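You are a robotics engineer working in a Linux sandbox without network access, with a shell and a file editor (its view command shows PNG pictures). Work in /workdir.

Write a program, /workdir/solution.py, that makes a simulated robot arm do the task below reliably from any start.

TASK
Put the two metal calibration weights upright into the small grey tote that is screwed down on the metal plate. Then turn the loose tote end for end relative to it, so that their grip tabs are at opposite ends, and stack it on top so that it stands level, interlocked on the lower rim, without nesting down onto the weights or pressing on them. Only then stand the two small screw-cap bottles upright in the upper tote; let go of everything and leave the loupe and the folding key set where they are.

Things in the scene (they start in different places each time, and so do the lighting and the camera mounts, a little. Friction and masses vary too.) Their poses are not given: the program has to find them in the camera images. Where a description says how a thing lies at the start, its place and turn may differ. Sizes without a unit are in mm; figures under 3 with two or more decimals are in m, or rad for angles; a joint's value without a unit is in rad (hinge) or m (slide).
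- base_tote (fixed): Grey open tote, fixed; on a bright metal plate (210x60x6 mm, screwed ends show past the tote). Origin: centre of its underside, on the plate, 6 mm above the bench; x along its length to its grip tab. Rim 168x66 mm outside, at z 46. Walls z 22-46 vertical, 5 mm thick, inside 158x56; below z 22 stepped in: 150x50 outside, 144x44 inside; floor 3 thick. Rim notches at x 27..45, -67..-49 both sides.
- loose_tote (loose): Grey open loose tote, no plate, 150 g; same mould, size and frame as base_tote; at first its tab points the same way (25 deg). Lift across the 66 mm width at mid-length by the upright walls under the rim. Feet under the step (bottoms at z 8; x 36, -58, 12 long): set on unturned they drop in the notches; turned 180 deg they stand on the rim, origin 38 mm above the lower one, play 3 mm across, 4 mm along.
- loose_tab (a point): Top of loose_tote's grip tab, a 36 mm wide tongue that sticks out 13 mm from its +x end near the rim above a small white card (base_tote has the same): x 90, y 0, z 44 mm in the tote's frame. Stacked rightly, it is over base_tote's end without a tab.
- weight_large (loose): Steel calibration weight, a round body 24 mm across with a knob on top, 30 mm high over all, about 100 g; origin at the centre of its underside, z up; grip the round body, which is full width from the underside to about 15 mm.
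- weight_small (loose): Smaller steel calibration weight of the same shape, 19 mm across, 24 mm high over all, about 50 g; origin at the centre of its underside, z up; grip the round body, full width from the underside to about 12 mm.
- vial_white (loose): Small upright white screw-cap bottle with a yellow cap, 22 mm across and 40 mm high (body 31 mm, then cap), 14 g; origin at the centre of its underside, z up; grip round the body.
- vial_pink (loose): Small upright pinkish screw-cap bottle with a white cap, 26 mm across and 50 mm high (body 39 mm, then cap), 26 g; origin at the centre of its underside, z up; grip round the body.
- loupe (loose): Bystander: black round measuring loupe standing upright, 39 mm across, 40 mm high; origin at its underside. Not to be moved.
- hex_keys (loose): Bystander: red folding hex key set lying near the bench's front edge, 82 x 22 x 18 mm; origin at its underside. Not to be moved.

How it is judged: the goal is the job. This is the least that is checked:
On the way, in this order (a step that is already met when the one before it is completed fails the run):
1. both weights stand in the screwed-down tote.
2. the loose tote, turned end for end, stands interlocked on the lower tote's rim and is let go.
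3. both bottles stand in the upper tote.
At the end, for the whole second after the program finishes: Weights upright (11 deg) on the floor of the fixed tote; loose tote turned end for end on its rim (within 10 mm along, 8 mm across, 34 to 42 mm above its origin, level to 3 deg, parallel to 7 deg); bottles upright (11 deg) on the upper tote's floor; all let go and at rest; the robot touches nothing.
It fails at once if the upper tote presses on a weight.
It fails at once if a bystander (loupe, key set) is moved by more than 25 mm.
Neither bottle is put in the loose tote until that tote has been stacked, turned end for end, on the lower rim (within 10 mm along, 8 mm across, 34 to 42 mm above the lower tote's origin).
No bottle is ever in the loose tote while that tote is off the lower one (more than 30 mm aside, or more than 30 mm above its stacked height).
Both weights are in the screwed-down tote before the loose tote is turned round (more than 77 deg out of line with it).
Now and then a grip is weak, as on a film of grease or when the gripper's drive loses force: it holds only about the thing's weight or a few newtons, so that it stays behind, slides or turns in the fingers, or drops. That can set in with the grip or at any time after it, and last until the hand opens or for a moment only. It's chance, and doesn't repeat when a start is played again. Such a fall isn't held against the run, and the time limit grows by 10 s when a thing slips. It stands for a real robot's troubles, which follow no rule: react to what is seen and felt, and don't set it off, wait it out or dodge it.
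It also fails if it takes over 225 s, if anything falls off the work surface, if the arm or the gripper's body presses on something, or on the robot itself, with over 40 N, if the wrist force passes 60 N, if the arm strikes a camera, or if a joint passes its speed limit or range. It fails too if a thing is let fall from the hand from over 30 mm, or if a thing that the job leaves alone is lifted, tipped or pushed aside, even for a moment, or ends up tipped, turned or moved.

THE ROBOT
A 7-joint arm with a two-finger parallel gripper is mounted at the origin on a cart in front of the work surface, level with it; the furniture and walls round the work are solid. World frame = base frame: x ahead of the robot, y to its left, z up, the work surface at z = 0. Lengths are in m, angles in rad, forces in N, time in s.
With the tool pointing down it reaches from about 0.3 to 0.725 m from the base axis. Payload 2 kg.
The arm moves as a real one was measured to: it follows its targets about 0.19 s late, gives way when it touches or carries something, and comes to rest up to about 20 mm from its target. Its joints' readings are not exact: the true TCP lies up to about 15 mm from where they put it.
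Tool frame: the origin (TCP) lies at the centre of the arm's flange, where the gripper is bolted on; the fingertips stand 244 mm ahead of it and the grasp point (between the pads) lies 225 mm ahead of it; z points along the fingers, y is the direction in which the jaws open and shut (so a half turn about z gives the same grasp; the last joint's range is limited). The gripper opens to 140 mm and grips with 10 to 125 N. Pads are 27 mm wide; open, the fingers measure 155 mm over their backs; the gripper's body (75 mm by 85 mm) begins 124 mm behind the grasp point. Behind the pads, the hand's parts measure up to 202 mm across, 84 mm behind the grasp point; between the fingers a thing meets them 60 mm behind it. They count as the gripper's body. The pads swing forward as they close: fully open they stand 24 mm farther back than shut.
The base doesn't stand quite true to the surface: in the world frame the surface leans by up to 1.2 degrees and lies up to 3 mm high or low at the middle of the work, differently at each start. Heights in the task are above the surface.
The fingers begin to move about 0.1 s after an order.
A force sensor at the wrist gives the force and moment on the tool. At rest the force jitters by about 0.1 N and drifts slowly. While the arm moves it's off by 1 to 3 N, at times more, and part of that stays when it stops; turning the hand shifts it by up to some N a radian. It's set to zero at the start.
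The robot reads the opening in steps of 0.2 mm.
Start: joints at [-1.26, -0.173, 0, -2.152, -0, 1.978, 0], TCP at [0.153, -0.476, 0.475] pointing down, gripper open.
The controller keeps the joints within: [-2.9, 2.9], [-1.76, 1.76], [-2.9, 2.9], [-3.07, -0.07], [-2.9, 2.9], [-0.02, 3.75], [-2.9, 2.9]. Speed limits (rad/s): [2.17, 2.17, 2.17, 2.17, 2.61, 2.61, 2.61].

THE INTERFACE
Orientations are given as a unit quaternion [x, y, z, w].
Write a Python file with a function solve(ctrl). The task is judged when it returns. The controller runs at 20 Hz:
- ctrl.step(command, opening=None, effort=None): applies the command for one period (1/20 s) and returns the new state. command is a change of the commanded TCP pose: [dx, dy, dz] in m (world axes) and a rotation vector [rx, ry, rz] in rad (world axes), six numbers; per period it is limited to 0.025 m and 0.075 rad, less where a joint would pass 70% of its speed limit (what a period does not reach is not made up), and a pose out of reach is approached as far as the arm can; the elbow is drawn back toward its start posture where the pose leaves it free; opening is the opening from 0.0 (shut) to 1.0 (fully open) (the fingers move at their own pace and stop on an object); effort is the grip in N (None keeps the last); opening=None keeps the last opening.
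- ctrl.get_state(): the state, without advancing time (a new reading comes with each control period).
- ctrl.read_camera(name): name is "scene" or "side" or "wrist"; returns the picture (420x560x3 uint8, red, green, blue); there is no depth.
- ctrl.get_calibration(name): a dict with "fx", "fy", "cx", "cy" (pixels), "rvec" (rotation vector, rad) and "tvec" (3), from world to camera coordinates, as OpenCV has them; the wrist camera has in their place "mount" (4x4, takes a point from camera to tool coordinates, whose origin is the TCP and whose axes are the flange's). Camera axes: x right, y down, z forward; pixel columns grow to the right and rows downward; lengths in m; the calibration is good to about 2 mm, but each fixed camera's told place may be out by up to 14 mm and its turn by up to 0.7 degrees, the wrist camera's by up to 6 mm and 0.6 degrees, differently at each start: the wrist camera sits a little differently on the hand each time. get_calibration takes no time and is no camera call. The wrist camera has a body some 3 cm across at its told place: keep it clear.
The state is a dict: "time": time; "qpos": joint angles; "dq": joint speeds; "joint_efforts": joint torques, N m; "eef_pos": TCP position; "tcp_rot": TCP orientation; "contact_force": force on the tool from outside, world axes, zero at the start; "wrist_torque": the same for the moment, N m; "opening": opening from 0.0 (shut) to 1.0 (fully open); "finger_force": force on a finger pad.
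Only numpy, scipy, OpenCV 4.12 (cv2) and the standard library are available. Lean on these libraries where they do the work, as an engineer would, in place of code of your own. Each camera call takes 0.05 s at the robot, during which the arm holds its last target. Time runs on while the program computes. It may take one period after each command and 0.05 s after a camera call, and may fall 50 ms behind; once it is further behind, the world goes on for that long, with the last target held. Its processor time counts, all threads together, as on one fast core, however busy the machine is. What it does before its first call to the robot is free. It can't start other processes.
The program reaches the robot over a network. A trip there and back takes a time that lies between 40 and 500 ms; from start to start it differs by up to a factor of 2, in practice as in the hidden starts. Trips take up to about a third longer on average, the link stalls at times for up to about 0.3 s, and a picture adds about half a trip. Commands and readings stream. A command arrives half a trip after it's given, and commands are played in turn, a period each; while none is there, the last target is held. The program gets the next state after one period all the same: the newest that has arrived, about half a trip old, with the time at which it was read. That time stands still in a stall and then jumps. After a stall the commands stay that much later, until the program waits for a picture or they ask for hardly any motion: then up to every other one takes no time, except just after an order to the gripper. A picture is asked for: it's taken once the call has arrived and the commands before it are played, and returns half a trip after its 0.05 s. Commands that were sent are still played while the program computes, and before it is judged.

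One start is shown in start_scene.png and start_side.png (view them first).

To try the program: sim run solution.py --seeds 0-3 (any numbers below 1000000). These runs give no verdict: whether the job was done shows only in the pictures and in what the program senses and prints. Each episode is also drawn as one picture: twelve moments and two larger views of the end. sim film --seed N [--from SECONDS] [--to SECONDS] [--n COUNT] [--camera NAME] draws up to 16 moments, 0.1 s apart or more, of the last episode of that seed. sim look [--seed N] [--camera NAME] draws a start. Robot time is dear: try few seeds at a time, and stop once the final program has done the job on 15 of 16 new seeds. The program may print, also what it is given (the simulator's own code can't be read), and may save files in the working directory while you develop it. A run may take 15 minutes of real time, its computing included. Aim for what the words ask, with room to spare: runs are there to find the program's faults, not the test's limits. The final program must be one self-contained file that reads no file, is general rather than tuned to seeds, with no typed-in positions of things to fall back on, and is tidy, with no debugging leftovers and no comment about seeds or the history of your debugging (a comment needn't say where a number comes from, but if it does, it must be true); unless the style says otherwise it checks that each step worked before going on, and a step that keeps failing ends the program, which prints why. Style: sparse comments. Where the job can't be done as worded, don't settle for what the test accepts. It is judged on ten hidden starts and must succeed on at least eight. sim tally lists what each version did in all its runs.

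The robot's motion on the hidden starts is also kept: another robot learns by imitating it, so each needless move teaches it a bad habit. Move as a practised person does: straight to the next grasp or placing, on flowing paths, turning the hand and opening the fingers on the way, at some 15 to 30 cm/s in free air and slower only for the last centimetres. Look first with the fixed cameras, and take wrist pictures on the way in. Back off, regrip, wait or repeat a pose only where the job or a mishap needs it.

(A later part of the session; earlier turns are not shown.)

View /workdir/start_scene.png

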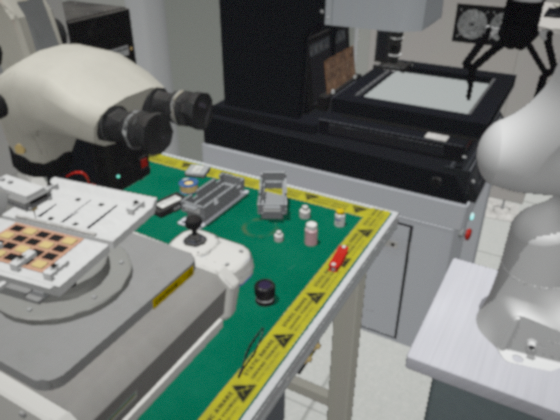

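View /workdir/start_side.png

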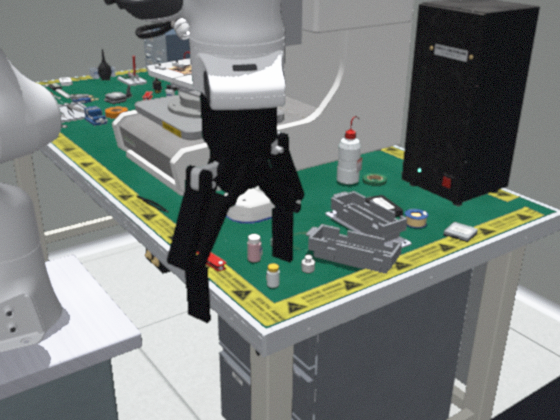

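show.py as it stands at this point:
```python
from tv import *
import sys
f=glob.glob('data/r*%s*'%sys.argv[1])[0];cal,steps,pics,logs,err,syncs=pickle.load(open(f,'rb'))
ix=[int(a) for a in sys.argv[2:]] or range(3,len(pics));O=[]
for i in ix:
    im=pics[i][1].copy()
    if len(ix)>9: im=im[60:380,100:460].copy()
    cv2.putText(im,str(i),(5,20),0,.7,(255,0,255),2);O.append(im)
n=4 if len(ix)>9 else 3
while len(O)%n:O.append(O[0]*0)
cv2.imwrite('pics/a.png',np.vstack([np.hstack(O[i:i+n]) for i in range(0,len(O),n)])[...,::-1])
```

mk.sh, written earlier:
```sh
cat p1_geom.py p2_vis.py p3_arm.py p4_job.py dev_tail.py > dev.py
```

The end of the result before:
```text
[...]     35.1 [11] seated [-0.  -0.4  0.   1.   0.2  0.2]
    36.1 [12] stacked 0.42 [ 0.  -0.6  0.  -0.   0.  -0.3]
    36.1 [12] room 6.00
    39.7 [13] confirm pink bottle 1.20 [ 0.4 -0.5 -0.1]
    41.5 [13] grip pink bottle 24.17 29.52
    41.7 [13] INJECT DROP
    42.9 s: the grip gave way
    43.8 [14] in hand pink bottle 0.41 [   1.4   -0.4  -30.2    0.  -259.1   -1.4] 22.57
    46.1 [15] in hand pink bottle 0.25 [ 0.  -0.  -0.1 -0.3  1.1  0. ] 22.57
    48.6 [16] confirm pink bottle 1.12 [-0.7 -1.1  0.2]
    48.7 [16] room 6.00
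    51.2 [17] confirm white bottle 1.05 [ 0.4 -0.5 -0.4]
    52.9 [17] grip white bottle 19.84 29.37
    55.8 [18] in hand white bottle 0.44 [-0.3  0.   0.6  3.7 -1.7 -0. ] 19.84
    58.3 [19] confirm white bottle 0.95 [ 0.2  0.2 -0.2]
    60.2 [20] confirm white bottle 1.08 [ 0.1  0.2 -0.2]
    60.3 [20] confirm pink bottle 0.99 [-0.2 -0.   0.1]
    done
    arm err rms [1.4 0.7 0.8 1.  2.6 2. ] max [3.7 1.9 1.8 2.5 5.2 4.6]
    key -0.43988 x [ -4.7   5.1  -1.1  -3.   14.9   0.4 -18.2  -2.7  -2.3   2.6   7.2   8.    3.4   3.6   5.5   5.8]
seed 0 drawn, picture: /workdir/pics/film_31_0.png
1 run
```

```bash
cd /workdir; python3 show.py 44790 11 12 20 24 25 30 33 36 40
```

View /workdir/pics/a.png

View /workdir/pics/film_30_2.png

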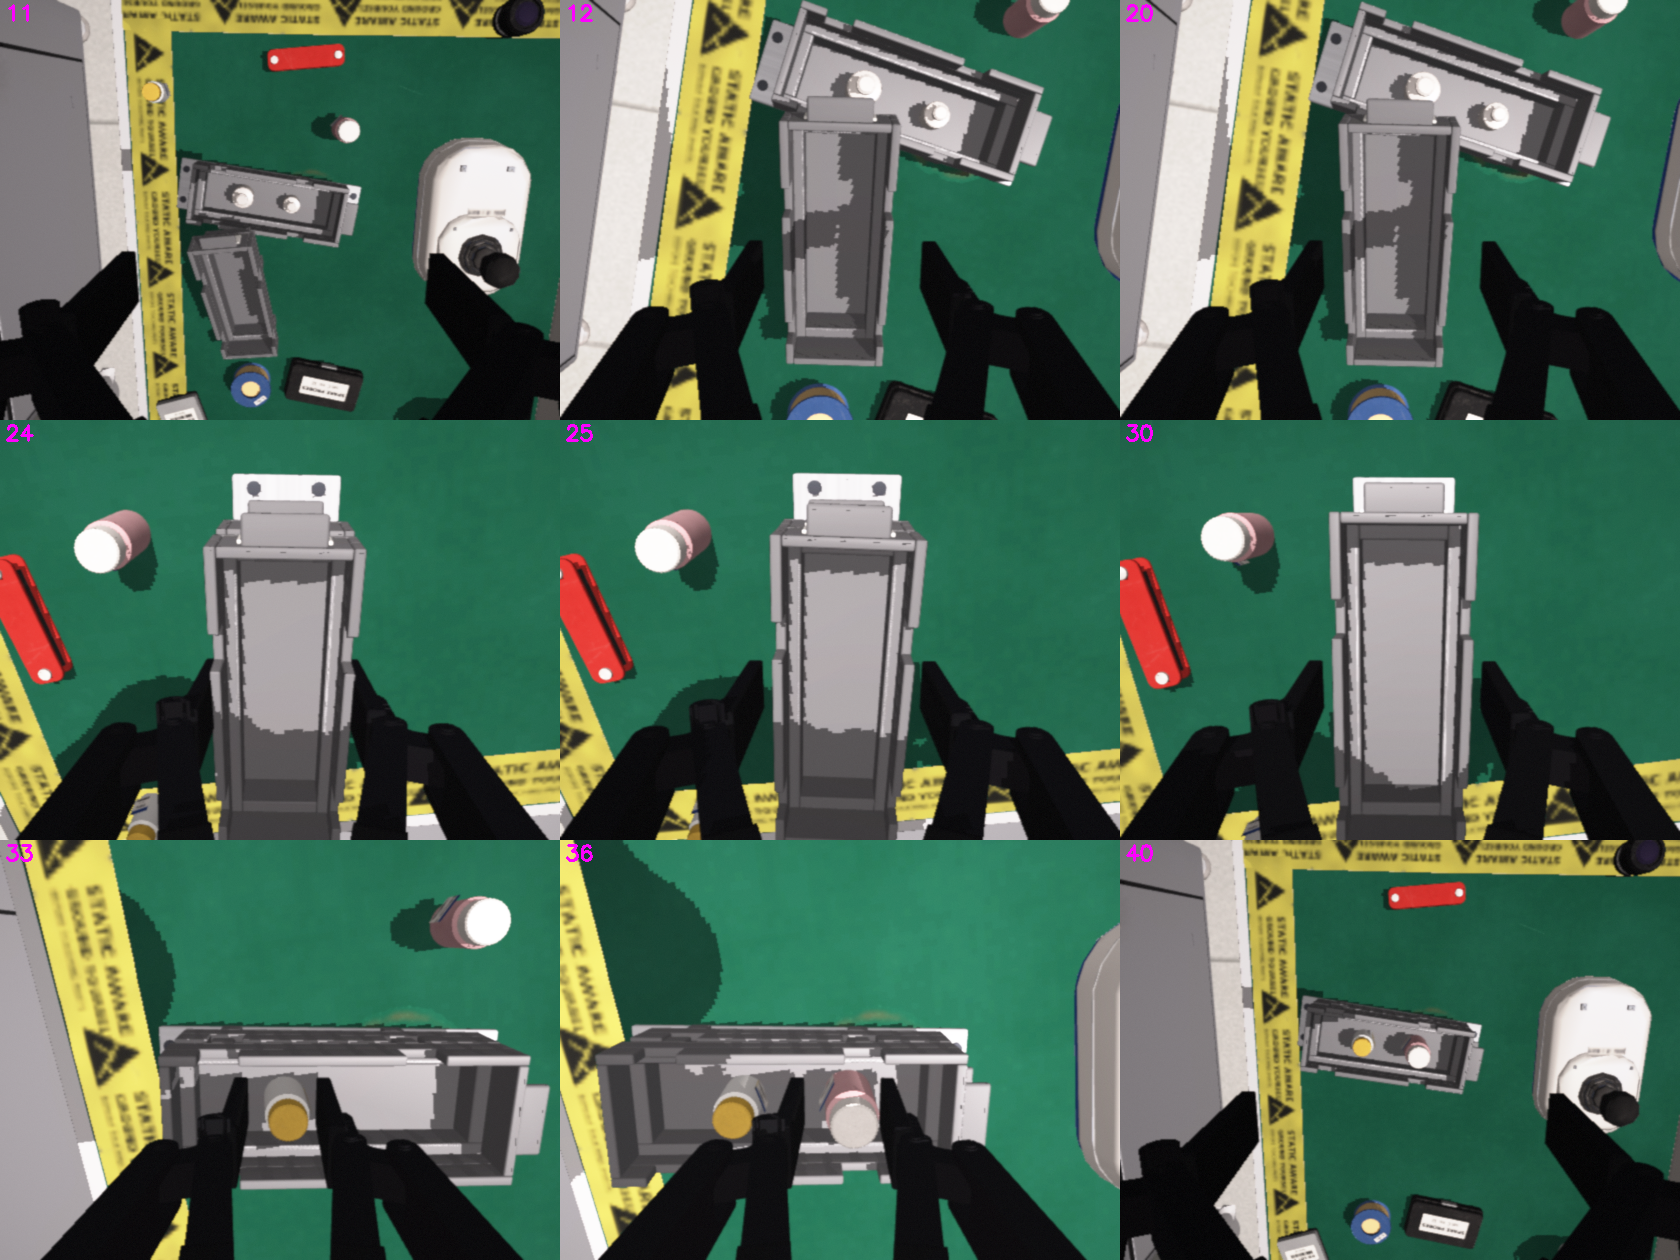

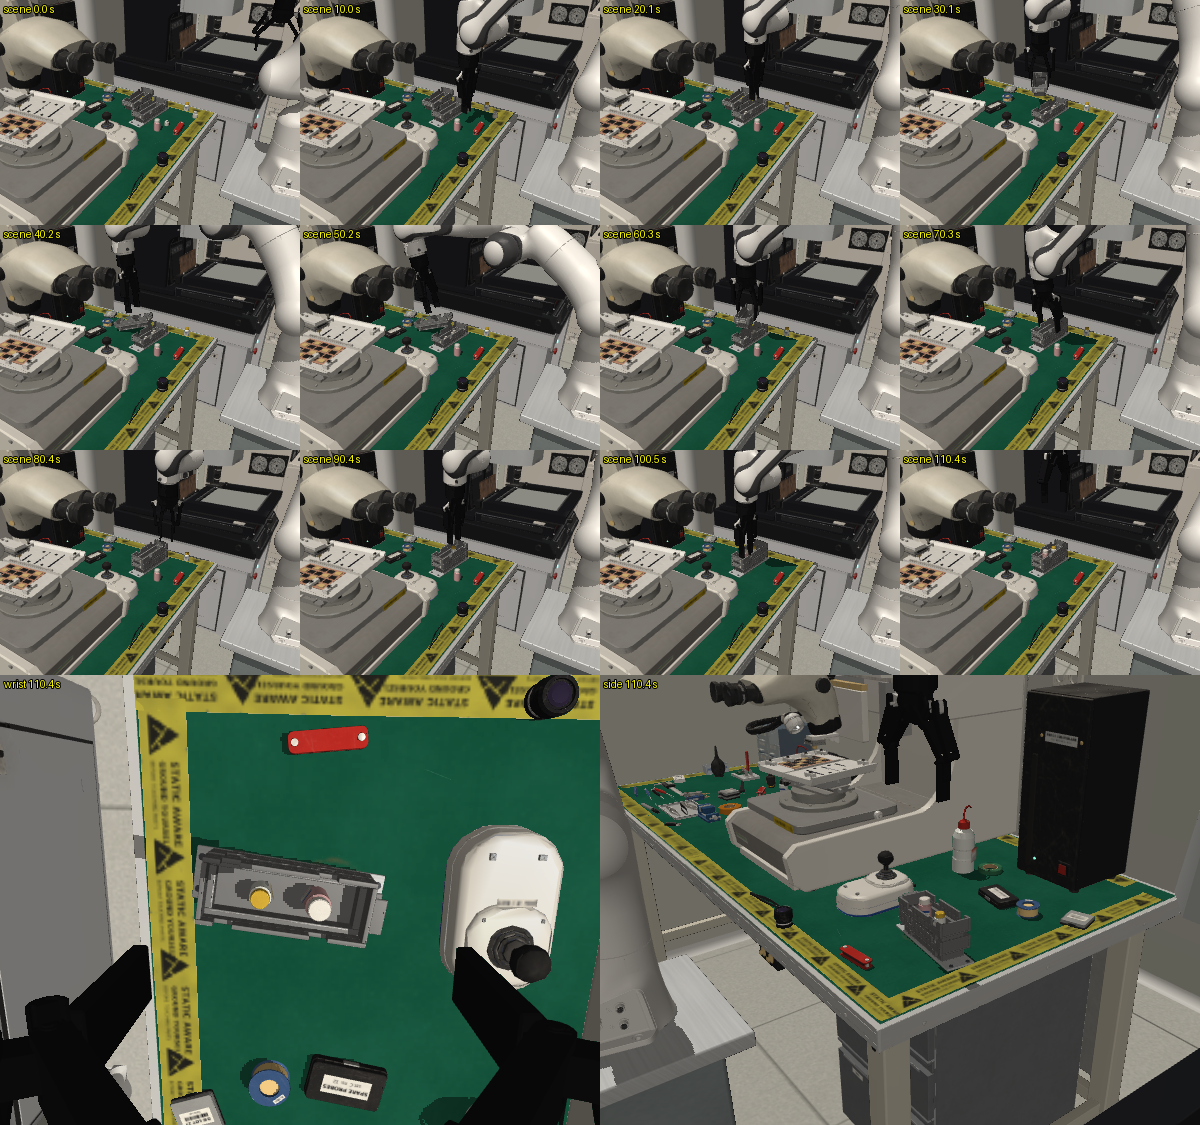

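```bash
cd /workdir; wc -l p*.py dev_tail.py; cat mk.sh faults.json dev_tail.py; cat p1_geom.py p2_vis.py
```

```bash
cd /workdir; cat p3_arm.py
```

```bash
cd /workdir; cat p4_job.py
```

```text
  174 p1_geom.py
  459 p2_vis.py
  185 p3_arm.py
  583 p4_job.py
    9 probe.py
   51 dev_tail.py
 1461 total
cat p1_geom.py p2_vis.py p3_arm.py p4_job.py dev_tail.py > dev.py
{"-0.43988":{"pink bottle":2},"-0.44790":{"loose tote":40}}

import pickle, time as _t
np.set_printoptions(precision=1,suppress=True,linewidth=200)
_D=dict(steps=[],pics=[],logs=[])
def LOG(*a):
    s=' '.join('%.2f'%x if isinstance(x,(float,np.floating)) else str({k[:4]:round(float(v),2) for k,v in x.items()}) if isinstance(x,dict) else str(x) for x in a)
    s='%.1f [%d] %s'%(_D['t'](),len(_D['pics'])-1,s);_D['logs'].append(s);print(s)
_sync=Arm.sync
def sync(self):
    a=self.pose();_sync(self);e=(self.pose()-a)*1000
    _D.setdefault('err',[]).append(e);_D.setdefault('syncs',[]).append(len(_D['steps']))
Arm.sync=sync
_ji=Job.__init__
def ji(self,c): _D['job']=self;_ji(self,c)
Job.__init__=ji
class _C:
    def __init__(s,c): s.c=c
    def __getattr__(s,k): return getattr(s.c,k)
    def step(s,cmd,**k):
        st=s.c.step(cmd,**k);a=_D['job'].arm;_D['steps'].append((np.array(cmd),k,st,a.q.copy(),a.target.copy(),a.load));return st
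    def read_camera(s,n):
        a=s.c.get_state();im=s.c.read_camera(n);sc=getattr(_D['job'],'scene',None)
        _D['pics'].append((n,im,a,s.c.get_state(),sc and (sc.x.copy(),sc.P.copy(),dict(sc.floor),sc.centre,dict(sc.tab)),len(_D['steps'])));return im
_solve=solve
def solve(ctrl):
    _D['t']=lambda:ctrl.get_state()['time']
    cal={n:ctrl.get_calibration(n) for n in['scene','side','wrist']}
    try: _solve(_C(ctrl))
    finally:
        if 'err' in _D: e=np.array(_D['err']);print('arm err rms',np.sqrt((e**2).mean(0)),'max',abs(e).max(0))
        key='%.5f'%cal['side']['tvec'][0];print('key',key,'x',_D['job'].scene.x[:16]*1000)
        pickle.dump((cal,_D['steps'],_D['pics'],_D['logs'],_D.get('err'),_D.get('syncs')),open('data/r%s.pkl'%key,'wb'))

# fault injection (development only): open the fingers some steps after the n-th grip
import json,os
_F=json.load(open('faults.json')) if os.path.exists('faults.json') else {}
_grip=Job.grip
def grip(self,name,*a):
    r=_grip(self,name,*a);key='%.5f'%self.arm.ctrl.get_calibration('side')['tvec'][0]
    n=_D['ng']=_D.get('ng',{});n[name]=n.get(name,0)+1
    f=_F.get(key,_F.get('*',{})).get(name)
    if f is not None and n[name]==1: _D['fault']=[len(_D['steps'])+f,self.arm.width]
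    return r
Job.grip=grip
_step=_C.step
def step(s,cmd,**k):
    f=_D.get('fault');n=len(_D['steps'])
    if f and n==f[0]: k['opening']=(f[1]+.008)/.14;LOG('INJECT DROP')
    if f and n==f[0]+5: k['opening']=0.
    return _step(s,cmd,**k)
_C.step=step
"""Weights into the fixed tote, the loose tote turned and stacked on it, bottles into the upper tote."""
import cv2
import numpy as np
from scipy.optimize import linear_sum_assignment
from scipy.spatial import cKDTree

cv2.setNumThreads(1)
MM = 1e-3
UP = np.array([0., 0., 1.])


class GiveUp(Exception):
    pass


# ---------------------------------------------------------------- geometry

def rot(v):
    return cv2.Rodrigues(np.asarray(v, float))[0]


def rotvec(R):
    w = .5 * np.array([R[2, 1] - R[1, 2], R[0, 2] - R[2, 0], R[1, 0] - R[0, 1]])
    s = np.linalg.norm(w)
    return w * np.arctan2(s, .5 * (np.trace(R) - 1)) / s if s > 1e-9 else w


def frame(p=(0, 0, 0), R=None):
    T = np.eye(4)
    T[:3, 3] = p
    if R is not None:
        T[:3, :3] = R
    return T


def twist(v):
    return frame(v[:3], rot(v[3:]))


def untwist(T):
    return np.r_[T[:3, 3], rotvec(T[:3, :3])]


def inv(T):
    return frame(-T[:3, :3].T @ T[:3, 3], T[:3, :3].T)


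def apply(T, p):
    return np.asarray(p) @ T[:3, :3].T + T[:3, 3]


def wrap(a):
    return (a + np.pi) % (2 * np.pi) - np.pi


def heading(T):
    return np.arctan2(T[1, 0], T[0, 0])


def lean(T):
    return np.arccos(np.clip(T[2, 2], -1, 1))


def down(yaw):
    return rot(UP * yaw) @ np.diag([1., -1., -1.])


LINKS = [frame((a, 0, 0), rot((k * np.pi / 2, 0, 0))) @ frame((0, 0, d)) for a, k, d in
         [(0, 0, .333), (0, -1, 0), (0, 1, .316), (.0825, 1, 0), (-.0825, -1, .384), (0, 1, 0), (.088, 1, 0)]]
FLANGE = frame((0, 0, .107))
TIP = frame((0, 0, .244))
HALF_TURN = frame(R=rot(UP * np.pi))


def joint_frames(q):
    T, out = np.eye(4), np.empty((7, 4, 4))
    for i, (c, s) in enumerate(zip(np.cos(q), np.sin(q))):
        out[i] = T = T @ LINKS[i] @ np.array([[c, -s, 0, 0], [s, c, 0, 0], [0, 0, 1, 0], [0, 0, 0, 1]])
    return out


def tcp(q):
    return joint_frames(q)[-1] @ FLANGE


def jacobian(F, p):
    return np.r_[np.cross(F[:, :3, 2], p - F[:, :3, 3]).T, F[:, :3, 2].T]


def setback(width):
    """How far the fingertips stand behind their shut position at this opening."""
    return .1 * (.9988 - np.sqrt(1 - (width / .2 - .049) ** 2))


# ---------------------------------------------------------------- shapes

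class Tote:
    height, mass = .046, .15

    def __init__(self, plate):
        boxes = [(-75, 75, -25, 25, 0, 3), (84, 97, -18, 18, 41, 44)]
        lines = [((97, -18, 44), (97, 18, 44))]
        levels = [(84, 33, 19), (75, 25, 1), (72, 22, 3), (72, 22, 22)] + [(105, 30, 0), (105, 30, -4)] * plate
        for s in (-1, 1):
            boxes += [(-75, 75, 22 * s, 25 * s, 0, 22), (72 * s, 75 * s, -25, 25, 0, 22),
                      (-84, 84, 22 * s, 33 * s, 19, 22), (72 * s, 84 * s, -33, 33, 19, 22),
                      (-84, 84, 28 * s, 33 * s, 19, 32), (79 * s, 84 * s, -33, 33, 19, 46)]
            boxes += [(x - 6, x + 6, 25 * s, 33 * s, 8, 22) for x in (36, -58)]
            for a, b in ((-84, -67), (-49, 27), (45, 84)):
                boxes.append((a, b, 28 * s, 33 * s, 22, 46))
                lines += [((a, 33 * s, 46), (b, 33 * s, 46)), ((max(a, -79), 28 * s, 46), (min(b, 79), 28 * s, 46))]
            lines += [((x, 28 * s, 46), (x, 33 * s, 46)) for x in (-67, -49, 27, 45)]
            lines += [((84, 18 * s, 44), (97, 18 * s, 44))]
            lines += [((a, y * s, 32), (a + 18, y * s, 32)) for a in (-67, 27) for y in (28, 33)]
            lines += [((x * s, -y, z), (x * s, y, z)) for x, y, z in levels + [(84, 33, 46), (79, 28, 46)]]
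            lines += [((-x, y * s, z), (x, y * s, z)) for x, y, z in levels]
            lines += [((x, 33 * s, 19), (x, 33 * s, 46)) for x in (-84, 84)]
        outline = [(-75, 75, -25, 25, 1, 22), (-84, 84, -33, 33, 19, 46), boxes[1]]
        if plate:
            boxes.append((-105, 105, -30, 30, -4, 0))
            outline.append(boxes[-1])
        self.parts = [np.array([(x, y, z) for x in b[:2] for y in b[2:4] for z in b[4:]]) * MM for b in outline]
        boxes = np.sort(np.array(boxes, float).reshape(-1, 3, 2)) * MM
        self.lo, self.hi = boxes[..., 0] + .1 * MM, boxes[..., 1] - .1 * MM
        points, tangents = [], []
        for a, b in np.array(lines, float):
            length = np.linalg.norm(b - a)
            n = max(int(length / (4 if abs(b - a)[1] else 7)), 1)
            points += [a + (b - a) * (i + .5) / n for i in range(n)]
            tangents += [(b - a) / length] * n
        self.points, self.tangents = np.array(points) * MM, np.array(tangents)

    def edges(self, eye):
        p = self.points[:, None]
        a, b = (self.lo - p) / (eye - p + 1e-9), (self.hi - p) / (eye - p + 1e-9)
        seen = ~(np.maximum(np.minimum(a, b).max(2), 0) < np.maximum(a, b).min(2)).any(1)
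        return self.points[seen], self.tangents[seen]


class Round:
    """A body with a cap or knob: two upright cylinders, each (radius, bottom, top)."""

    def __init__(self, body, top, mass, colours):
        self.cylinders = np.array([body, top]) * MM
        self.radius, self.height = body[0] * MM, top[2] * MM
        self.mass, self.colours = mass, colours
        a = np.arange(32) * np.pi / 16
        self.ring = np.c_[np.cos(a), np.sin(a), 0 * a]
        self.parts = [np.r_[self.ring * r + UP * z0, self.ring * r + UP * z1] for r, z0, z1 in self.cylinders]

    def edges(self, eye):
        rings = [self.parts[0], self.parts[1][32:]]
        points, tangents = np.concatenate(rings), np.tile(np.cross(UP, self.ring), (3, 1))
        d = np.hypot(*eye[:2])
        for r, z0, z1 in self.cylinders:
            if d > 2 * r:
                for a in np.arctan2(eye[1], eye[0]) + np.array([-1, 1]) * np.arccos(r / d):
                    side = [(r * np.cos(a), r * np.sin(a), z) for z in np.arange(z0 + .002, z1 - .001, .005)]
                    points, tangents = np.r_[points, side], np.r_[tangents, [UP] * len(side)]
        ray = (eye - points) / np.linalg.norm(eye - points, axis=1)[:, None]
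        q = points[:, None] + ray[:, None] * np.arange(1, 50, 1.5)[:, None] * MM
        seen = np.ones(len(points), bool)
        for r, z0, z1 in self.cylinders:
            seen &= ~((np.hypot(q[..., 0], q[..., 1]) < r - .05 * MM) & (q[..., 2] > z0) & (q[..., 2] < z1)).any(1)
        return points[seen], tangents[seen]


SHAPES = {'base tote': Tote(True), 'loose tote': Tote(False),
          'large weight': Round((12, 1, 17.5), (6.8, 21, 30), .1, ('pale', 'pale')),
          'small weight': Round((9.5, 1, 14), (5.5, 17, 24), .05, ('pale', 'pale')),
          'white bottle': Round((11, 1.5, 30), (9, 31, 40), .014, ('pale', 'yellow')),
          'pink bottle': Round((13, 1.5, 37.5), (11, 39, 50), .026, ('pink', 'pale'))}
TOTES, ITEMS = list(SHAPES)[:2], list(SHAPES)[2:]
BASE, LOOSE = TOTES


# ---------------------------------------------------------------- pictures

def ramp(v, lo, hi):
    return np.clip((v - lo) / (hi - lo), 0, 1)


def disc(r):
    return cv2.getStructuringElement(cv2.MORPH_ELLIPSE, (2 * r + 1, 2 * r + 1))


def sample(img, uv):
    uv = np.asarray(uv, np.float32)
    return cv2.remap(img, uv[None] if uv.ndim == 2 else uv, None, cv2.INTER_LINEAR)


class View:
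    """A picture with its colour classes; q and width are the arm's joints and opening for a wrist picture."""

    def __init__(self, image, cal, q=None, width=None):
        self.q, self.width = q, width
        self.K = np.array([[cal['fx'], 0, cal['cx']], [0, cal['fy'], cal['cy']], [0, 0, 1]])
        self.rgb = cv2.GaussianBlur(image.astype(np.float32), (0, 0), .7)
        r, g, b = cv2.split(self.rgb)
        top = np.maximum(np.maximum(r, g), b) + 1
        self.green = ramp((g - r) / top, .14, .3)
        self.yellow = ramp((np.minimum(r, g) - b) / top, .18, .34) * (1 - self.green)
        self.red = ramp((r - np.maximum(g, b)) / top, .45, .6)
        self.orange = self.yellow * ramp((r - g) / top, .11, .18)
        self.solid = (1 - self.green) * (1 - self.yellow) * (1 - self.red)
        self.pink = self.solid * ramp((r - g) / top, .1, .18) * ramp(top, 50, 70)
        self.pale = self.solid * ramp(top, 65, 95)
        self.thing = np.maximum(np.maximum(self.pale, self.pink), self.orange)
        self.dark = top < 34
        self.hand = np.zeros(top.shape, np.uint8)
        if q is None:
            self.pose = inv(frame(cal['tvec'], rot(cal['rvec'])))
        else:
            labels = cv2.connectedComponents(cv2.morphologyEx(self.dark.astype(np.uint8), cv2.MORPH_OPEN, disc(4)))[1]
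            self.hand = cv2.dilate(np.isin(labels, labels[-1][labels[-1] > 0]).astype(np.uint8), disc(3))
        self.clear = 1 - self.hand.astype(np.float32)
        self.clear[:2] = self.clear[-2:] = self.clear[:, :2] = self.clear[:, -2:] = 0
        self.usable = cv2.dilate(np.maximum(self.solid, self.orange), disc(2)) * self.clear

    def project(self, T, points):
        p = apply(T, points) @ self.K.T
        return p[..., :2] / np.maximum(p[..., 2:], 1e-3)

    def silhouette(self, T, parts, origin=(0, 0), size=None):
        """Labels 1, 2, ... of the convex parts, the nearer drawn over the farther."""
        out = np.zeros(size or self.dark.shape, np.uint8)
        for i in np.argsort([-np.linalg.norm(apply(T, p.mean(0))) for p in parts]):
            uv = np.clip(self.project(T, parts[i]) - origin, -4000, 4000)
            cv2.fillConvexPoly(out, cv2.convexHull(np.round(uv * 8).astype(np.int32)), int(i) + 1, shift=3)
        return out

    def plan(self, img, T, grid):
        """img resampled on a grid in the z = 0 plane of T."""
        return cv2.warpPerspective(img, self.K @ T[:3, [0, 1, 3]] @ grid.to_world, grid.size,
                                   flags=cv2.INTER_LINEAR | cv2.WARP_INVERSE_MAP)


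class Grid:
    def __init__(self, centre, half, step):
        n = int(half / step)
        self.step, self.size = step, (2 * n + 1, 2 * n + 1)
        self.to_world = np.array([[step, 0, centre[0] - n * step], [0, step, centre[1] - n * step], [0, 0, 1]])
        self.xy = np.stack(np.meshgrid(np.arange(2 * n + 1), np.arange(2 * n + 1)), -1) * step + self.to_world[:2, 2]

    def cell(self, xy):
        return (xy - self.to_world[:2, 2]) / self.step

    def peaks(self, score, count, apart, least):
        score, out = score.copy(), []
        while len(out) < count and score.max() > least:
            i = np.unravel_index(score.argmax(), score.shape)
            out.append(i)
            cv2.circle(score, (int(i[1]), int(i[0])), int(apart / self.step), -9., -1)
        return out


NOISE = np.random.default_rng(0).standard_normal((400, 6))


def fit_edges(view, shape, T, prior, hidden=None):
    """Fit a shape's edges near the camera-frame pose T. Returns its twist from T, covariance and share of edges found."""
    usable = view.usable if hidden is None else view.usable * (hidden == 0)
    clear = view.clear if hidden is None else view.clear * (hidden == 0)
    info, xi, cov = np.linalg.inv(prior), np.zeros(6), prior
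    points, tangents = shape.edges(inv(T)[:3, 3])
    for stage in range(4):
        Tx = T @ twist(xi)
        uv = view.project(Tx, points)
        along = view.project(Tx, points + tangents * MM) - uv
        normal = along[:, ::-1] * (1, -1) / (np.linalg.norm(along, axis=1)[:, None] + 1e-9)
        J = np.stack([((view.project(Tx @ twist(e), points) - uv) * normal).sum(1) for e in np.eye(6) * 1e-5], 1) * 1e5
        open_ = sample(clear, uv)[0] > .9
        if open_.sum() < 12:
            return np.zeros(6), prior, 0.
        uv, normal, J = uv[open_], normal[open_], J[open_]
        reach = int(np.clip(3 * np.sqrt(((J @ prior) * J).sum(1).max()), 3, 24)) + 2 if stage == 0 else 4
        offsets = np.arange(-reach, reach + .1, .5)
        line = uv[:, None] + normal[:, None] * offsets[:, None]
        rgb = sample(view.rgb, line)
        step = np.zeros(line.shape[:2])
        step[:, 1:-1] = np.linalg.norm(rgb[:, 2:] - rgb[:, :-2], axis=2)
        crest = np.zeros(step.shape, bool)
        crest[:, 2:-2] = (step[:, 2:-2] >= step[:, 1:-3]) & (step[:, 2:-2] > step[:, 3:-1])
        strength = crest * ramp(step / (rgb.mean(2) + 40), .025, .14) * sample(usable, line)
        rows = np.arange(len(uv))
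        if stage == 0:
            outline = view.silhouette(Tx, shape.parts).clip(0, 1).astype(np.float32)
            outward = np.round(sample(outline, uv - 2 * normal) - sample(outline, uv + 2 * normal))[0]
            solid = np.cumsum((sample(np.maximum(view.solid, view.orange), line) - .5) * sample(clear, line), 1)
< truncated lines 350-419 >
...have closed in."""
    shape = SHAPES[name]
    spread = np.diag(np.array([.0015, .0007, .002, .01, .04, .01]) ** 2)

    def fit(slide, turn):
        T = frame(UP * (slide - .01), rot((0, turn, 0))) @ frame(UP * .01) @ held
        xi, _, share = fit_edges(view, shape, C @ T, spread)
        T = T @ twist(xi)
        change = untwist(inv(held) @ T)
        return share - 10 * max(change[2] - .002, 0) - 15 * max(abs(change[0]) - .003, 0) * (name in ITEMS), T

    slides = np.arange(0, shape.height - held[2, 3], .008 if name == LOOSE else .005)
    if narrowed and name in ITEMS:
        slides = slides[slides > shape.cylinders[0, 2] - held[2, 3] - .003]
    if not len(slides):
        slides = np.zeros(1)
    first = fit(slides[0], 0)
    if first[0] > .45 and not narrowed:
        return first
    turns = (0, -.13, .13, -.28, .28) if name == LOOSE else (0,) if shape.height < .035 else (0, -.25, .25)
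    best = max((fit(s, t) for s in slides for t in turns), key=lambda f: f[0])
    return best if best[0] > first[0] + (0 if narrowed else .07) else first


def lying(shape, yaw):
    """Pose of a round thing on its side, its middle over the origin and its top toward yaw."""
    return frame(UP * shape.radius, rot(UP * yaw) @ rot((0, np.pi / 2, 0))) @ frame(-UP * shape.height / 2)


def finger_corners(view, T):
    """The fingertips' inner corners: (tool point, pixel) pairs. T takes tool to camera coordinates."""
    grey, out = view.rgb.max(2), []
    for side in (-1, 1):
        corner = np.array([-.0135, side * view.width / 2, .244 - setback(view.width)])
        guess = view.project(T, corner)
        u, v = np.round(guess).astype(int)
        near = cv2.morphologyEx(view.dark[v - 25:v + 45, u - 30:u + 30].astype(np.uint8), cv2.MORPH_OPEN, disc(2))
        labels = cv2.connectedComponents(near)[1]
        rows, cols = np.nonzero(np.isin(labels, labels[-1][labels[-1] > 0]))
        if len(rows) < 100 or rows.min() == 0:
            continue
        tip = np.argmin(rows - .8 * side * cols)
        rough = np.array([u - 30 + cols[tip], v - 25 + rows[tip]], float)
        lines = []
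        for direction, spots in (((0, side * MM, 0), np.arange(4, 11)), ((MM, 0, 0), np.arange(5, 36, 2))):
            along = view.project(T, corner + direction) - guess
            along /= np.linalg.norm(along)
            normal = np.array([along[1], -along[0]]) * (side if direction[0] else -side)
            offsets = np.arange(-5, 5.1, .25)
            profile = sample(grey, rough + spots[:, None, None] * along + offsets[:, None] * normal)
            slope = np.diff(profile)
            peak = slope.argmax(1)
            window = np.maximum(slope, 0) * (abs(np.arange(slope.shape[1]) - peak[:, None]) <= 6)
            good = (window.sum(1) > 15) & (profile[:, 0] < 45)
            if good.mean() > .5:
                lines.append((normal, normal @ rough + np.median((window @ (offsets[:-1] + .125))[good] / window.sum(1)[good])))
        if len(lines) == 2:
            out.append((corner, np.linalg.solve([n for n, _ in lines], [d for _, d in lines])))
    return out


# ---------------------------------------------------------------- the scene

class Scene:
    """Kalman filter over joint offsets, camera mount, bench plane and the things' places on the bench."""
    WANDER = np.diag(np.r_[[.3 * MM] * 3, [.002] * 3] ** 2)

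    def __init__(self, mount, centre):
        self.mount, self.centre = mount, centre
        self.slot = {name: slice(16 + 3 * i, 19 + 3 * i) for i, name in enumerate(SHAPES)}
        self.x = np.r_[0, .002, 0, -.004, .012, 0, -.013, np.zeros(27)]
        self.P = np.diag(np.r_[[.006] * 7, [.003] * 3, [.006] * 3, .002, .012, .012, [1.] * 18] ** 2)
        self.floor, self.tab = {}, {}

    def hand(self, q):
        return tcp(q + self.x[:7]) @ TIP

    def lens(self, x=None):
        return self.mount @ twist((self.x if x is None else x)[7:13])

    def camera(self, view, x=None):
        """World to camera."""
        x = self.x if x is None else x
        return inv(view.pose if view.q is None else tcp(view.q + x[:7]) @ self.lens(x))

    def bench(self, place=(0, 0, 0), height=0., x=None):
        z, a, b = (self.x if x is None else x)[13:16]
        tilted = frame((*self.centre, z), rot((b, -a, 0)))
        return tilted @ frame((*(place[:2] - self.centre), height), rot(UP * place[2]))

    def pose(self, name, x=None):
        x = self.x if x is None else x
        return self.bench(x[self.slot[name]], self.floor[name], x)

    def put(self, name, place, sigma, floor=0.):
        s = self.slot[name]
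        self.x[s], self.floor[name] = place, .006 if name == BASE else floor
        self.P[s] = self.P[:, s] = 0
        self.P[s, s] = np.diag(np.array([sigma, sigma, sigma / .1]) ** 2)

    def place_of(self, T):
        T = inv(self.bench()) @ T
        return np.r_[T[:2, 3], heading(T)]

    def slopes(self, f, used):
        H = np.zeros((len(f(self.x)), len(self.x)))
        for i in used:
            H[:, i] = f(self.x + 1e-5 * np.eye(len(self.x))[i]) * 1e5
        return H

    def see_fingers(self, view):
        for corner, pixel in finger_corners(view, inv(self.lens())):
            now = view.project(inv(self.lens()), corner)
            H = self.slopes(lambda x: view.project(inv(self.lens(x)), corner) - now, range(7, 13))
            S = H @ self.P @ H.T + np.eye(2) * .5 ** 2
            if (pixel - now) @ np.linalg.solve(S, pixel - now) < 16:
                G = self.P @ H.T @ np.linalg.inv(S)
                self.x, self.P = self.x + G @ (pixel - now), self.P - G @ S @ G.T

    def see(self, view, name, hidden=None):
        """Refine the estimate from one thing's edges; returns the share of its edges found."""
        T = self.camera(view) @ self.pose(name)
        H = self.slopes(lambda x: untwist(inv(T) @ self.camera(view, x) @ self.pose(name, x)),
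                        np.r_[:16, self.slot[name]])
        S = H @ self.P @ H.T + self.WANDER * (1 if name in TOTES else 9)
        xi, cov, share = fit_edges(view, SHAPES[name], T, S, hidden)
        if share > .3:
            G = self.P @ H.T @ np.linalg.inv(S)
            self.x, self.P = self.x + G @ xi, self.P - G @ (S - cov) @ G.T
        return share

    def drop_to(self, view, T, floor, height):
        """Bench place of a thing seen at the camera-frame pose T, along the ray through its middle."""
        C = inv(self.camera(view) @ self.bench(height=floor + height / 2))
        eye, p = C[:3, 3], apply(C @ T, UP * height / 2)
        return np.r_[(eye + (p - eye) * eye[2] / (eye[2] - p[2]))[:2], heading(C @ T)]

    def bench_mask(self, view):
        mat = cv2.morphologyEx((np.maximum(view.green, view.yellow) > .6).astype(np.uint8), cv2.MORPH_OPEN, disc(2))
        out = np.zeros_like(mat)
        if mat.any():
            cv2.fillConvexPoly(out, cv2.convexHull(cv2.findNonZero(mat)), 1)
        return out

    def tote_guesses(self, view, count):
        grid, T = Grid(self.centre, .36, .004), self.camera(view) @ self.bench(height=.027)
        inside = self.bench_mask(view).astype(np.float32)
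        known = view.clear * inside
        grey = view.plan(view.solid * known + .45 * (1 - known), T, grid) + .45 * (1 - view.plan(inside * 0 + 1, T, grid))
        kernel, scores = Grid((0, 0), .12, .004).xy, []
        yaws = np.arange(30) * np.pi / 30
        for yaw in yaws:
            local = abs(kernel @ rot(UP * yaw)[:2, :2])
            out = np.maximum(local[..., 0] - .086, local[..., 1] - .034)
            a, b = ramp(-out, -.002, .002), (out > .008) & (out < .02)
            scores.append(cv2.filter2D(grey, -1, (a / a.sum() - b / b.sum()).astype(np.float32)))
        score, yaw, out = np.max(scores, 0), yaws[np.argmax(scores, 0)], []
        while len(out) < count and score.max() > .25:
            i = np.unravel_index(score.argmax(), score.shape)
            out.append(np.r_[grid.xy[i], yaw[i]])
            score[(abs((grid.xy - grid.xy[i]) @ rot(UP * yaw[i])[:2, :2]) < (.12, .055)).all(2)] = 0
        return out

    def see_tote(self, view, name, hidden=None):
        """Like see, and also weighs up which end has the tab."""
        share = self.see(view, name, hidden)
        if share > .3:
            T, near = self.camera(view) @ self.pose(name), self.WANDER * 4
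            fits = [fit_edges(view, SHAPES[name], T @ turn, near, hidden)[2] for turn in (np.eye(4), HALF_TURN)]
            self.tab[name] += fits[0] - fits[1]
            if self.tab[name] < 0:
                self.tab[name] *= -1
                self.x[self.slot[name].stop - 1] += np.pi
        return share

    def find_totes(self, view, names):
        """Find the named totes anywhere in a wrist picture; returns those found."""
        C, tried = self.camera(view), []
        prior = np.diag(np.array([.005, .004, .006 if len(names) == 2 else .002, .012, .012, .04]) ** 2)
        ends = np.array([(s * x, y, 0) for s in (-1, 1) for x in (89, 95, 101) for y in range(-27, 28, 6)]) * MM
        for guess in self.tote_guesses(view, 4):
            for name in names:
                for flip in (0, np.pi):
                    T = C @ self.bench(guess + UP * flip, .006 * (name == BASE))
                    xi, _, share = fit_edges(view, SHAPES[name], T, prior)
                    T = T @ twist(xi)
                    bare = view.clear * (cv2.dilate(view.silhouette(T, SHAPES[LOOSE].parts), disc(1)) == 0)
                    spots = view.project(T, ends)
                    plate = (sample(view.pale * bare, spots).sum() + .5) / (sample(bare, spots).sum() + 1)
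                    share += .15 * (plate - .5) * (1 if name == BASE else -1)
                    tried.append((share, name, self.drop_to(view, T, .006 * (name == BASE), .06)))
                    if share < .3:
                        break
        found = []
        for share, name, place in sorted(tried, key=lambda t: -t[0]):
            if share > .35 and name not in found and all(np.linalg.norm(place[:2] - self.x[self.slot[n]][:2]) > .05
                                                         for n in self.floor if n in TOTES and n != name):
                self.put(name, place, .003)
                self.tab[name] = 0
                self.see_tote(view, name)
                found.append(name)
        return found

    def blobs(self, view, hidden):
        """Bench places of the small pale or coloured things in a wrist picture."""
        grid, C = Grid(self.centre, .33, .002), self.camera(view)
        thing = np.maximum(view.thing, view.yellow * (cv2.blur(view.yellow, (61, 61)) < .16)) * view.clear * (hidden == 0)
        thing = view.plan(thing, C @ self.bench(height=.02), grid)
        r = np.linalg.norm(Grid((0, 0), .026, .002).xy, axis=2)
        a, b = r < .0095, (r > .017) & (r < .024)
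        score = cv2.filter2D(thing, -1, (a / a.sum() - b / b.sum()).astype(np.float32))
        score *= view.plan(self.bench_mask(view), C @ self.bench(), grid) * (np.linalg.norm(grid.xy, axis=2) < .76)
        return [np.r_[grid.xy[i], 0] for i in grid.peaks(score, 7, .025, .3)]

    def search(self, view, name, spots, hidden):
        """Best (score, pose in the bench's frame) of a round thing standing or lying near one of the (x, y, floor) spots."""
        shape, C, tried = SHAPES[name], self.camera(view) @ self.bench(), []
        clear = view.clear * (hidden == 0)
        in_sight = cv2.dilate(clear, np.ones((21, 21), np.uint8))
        for spot in spots:
            if not sample(in_sight, view.project(C, [spot + UP * .01]))[0, 0]:
                continue
            for stance in [np.eye(4)] + [lying(shape, yaw) for yaw in np.arange(16) * np.pi / 8]:
                T = C @ frame(spot) @ stance
                T, score = match_outline(view, shape, T, .017 * view.K[0, 0] / T[2, 3], clear)
                eye, middle = inv(C)[:3, 3], apply(inv(C) @ T, UP * shape.height / 2)
                level = spot[2] + apply(stance, UP * shape.height / 2)[2]
                xy = (eye + (middle - eye) * (eye[2] - level) / (eye[2] - middle[2]))[:2]
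                tried.append((score, frame(np.r_[xy, spot[2]]) @ stance))
        tried.sort(key=lambda t: -t[0])
        best = (0., None)
        for _, T in [t for t in tried if lean(t[1]) < 1][:3] + [t for t in tried if lean(t[1]) > 1][:8]:
            spread = (.002, .002, .0003, .01, .01, .01) if lean(T) < 1 else (.0003, .003, .002, .15, .01, .01)
            xi, _, share = fit_edges(view, shape, C @ T, np.diag(np.array(spread) ** 2), hidden)
            T = T @ twist(xi)
            score = .6 * match_outline(view, shape, C @ T, 1.5, clear)[1] + .6 * share
            score += .3 * match_round(view, shape, C @ T, 1, hidden, 0)[1]
            best = max(best, (score, T), key=lambda b: b[0])
        return best

    def find_items(self, view, names, hidden, helpers):
        """Find the named things standing anywhere on the bench in a wrist picture; the helper views tell them apart."""
        C, spots = self.camera(view), self.blobs(view, hidden)
        scores, places = np.zeros((len(names), len(spots))), {}
        prior = np.diag(np.array([.0012, .0012, .001, .01, .01, .01]) ** 2)
        for i, name in enumerate(names):
            shape = SHAPES[name]
            for j, spot in enumerate(spots):
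                T, score = match_round(view, shape, C @ self.bench(spot), 10, hidden)
                places[i, j] = self.drop_to(view, T, 0, shape.height)
                if score > .25:
                    scores[i, j] = score + .5 * fit_edges(view, shape, C @ self.bench(places[i, j]), prior, hidden)[2]
                    scores[i, j] += .4 * max([match_round(h, shape, self.camera(h) @ self.bench(places[i, j]), 12)[1]
                                              for h in helpers] + [0])
        for i, j in zip(*linear_sum_assignment(-scores)):
            if scores[i, j] > .9:
                self.put(names[i], places[i, j], .003)
                self.see(view, names[i], hidden)


def work_centre(views):
    """The point at mid-reach on the bearing where both fixed cameras see tote grey on the mat."""
    grid, votes = Grid((0, 0), .8, .004), []
    for view in views:
        mat = cv2.morphologyEx((np.maximum(view.green, view.yellow) > .6).astype(np.uint8), cv2.MORPH_OPEN, disc(1))
        level = view.rgb[..., 1]
        grey = view.solid * ~view.dark * (level < 1.35 * np.median(level[view.green > .9]))
        grey *= cv2.morphologyEx(mat, cv2.MORPH_CLOSE, np.ones((75, 75), np.uint8))
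        votes.append(view.plan(grey, inv(view.pose) @ frame(UP * .02), grid) > .5)
    both = cv2.morphologyEx(np.all(votes, 0).astype(np.uint8), cv2.MORPH_OPEN, disc(2))
    xy = grid.xy[(both > 0) & (np.linalg.norm(grid.xy, axis=2) < .76)]
    if len(xy) < 30:
        raise GiveUp('the fixed cameras show no tote on the bench')
    middle = np.median(xy, 0)
    return middle * .51 / np.linalg.norm(middle)
```

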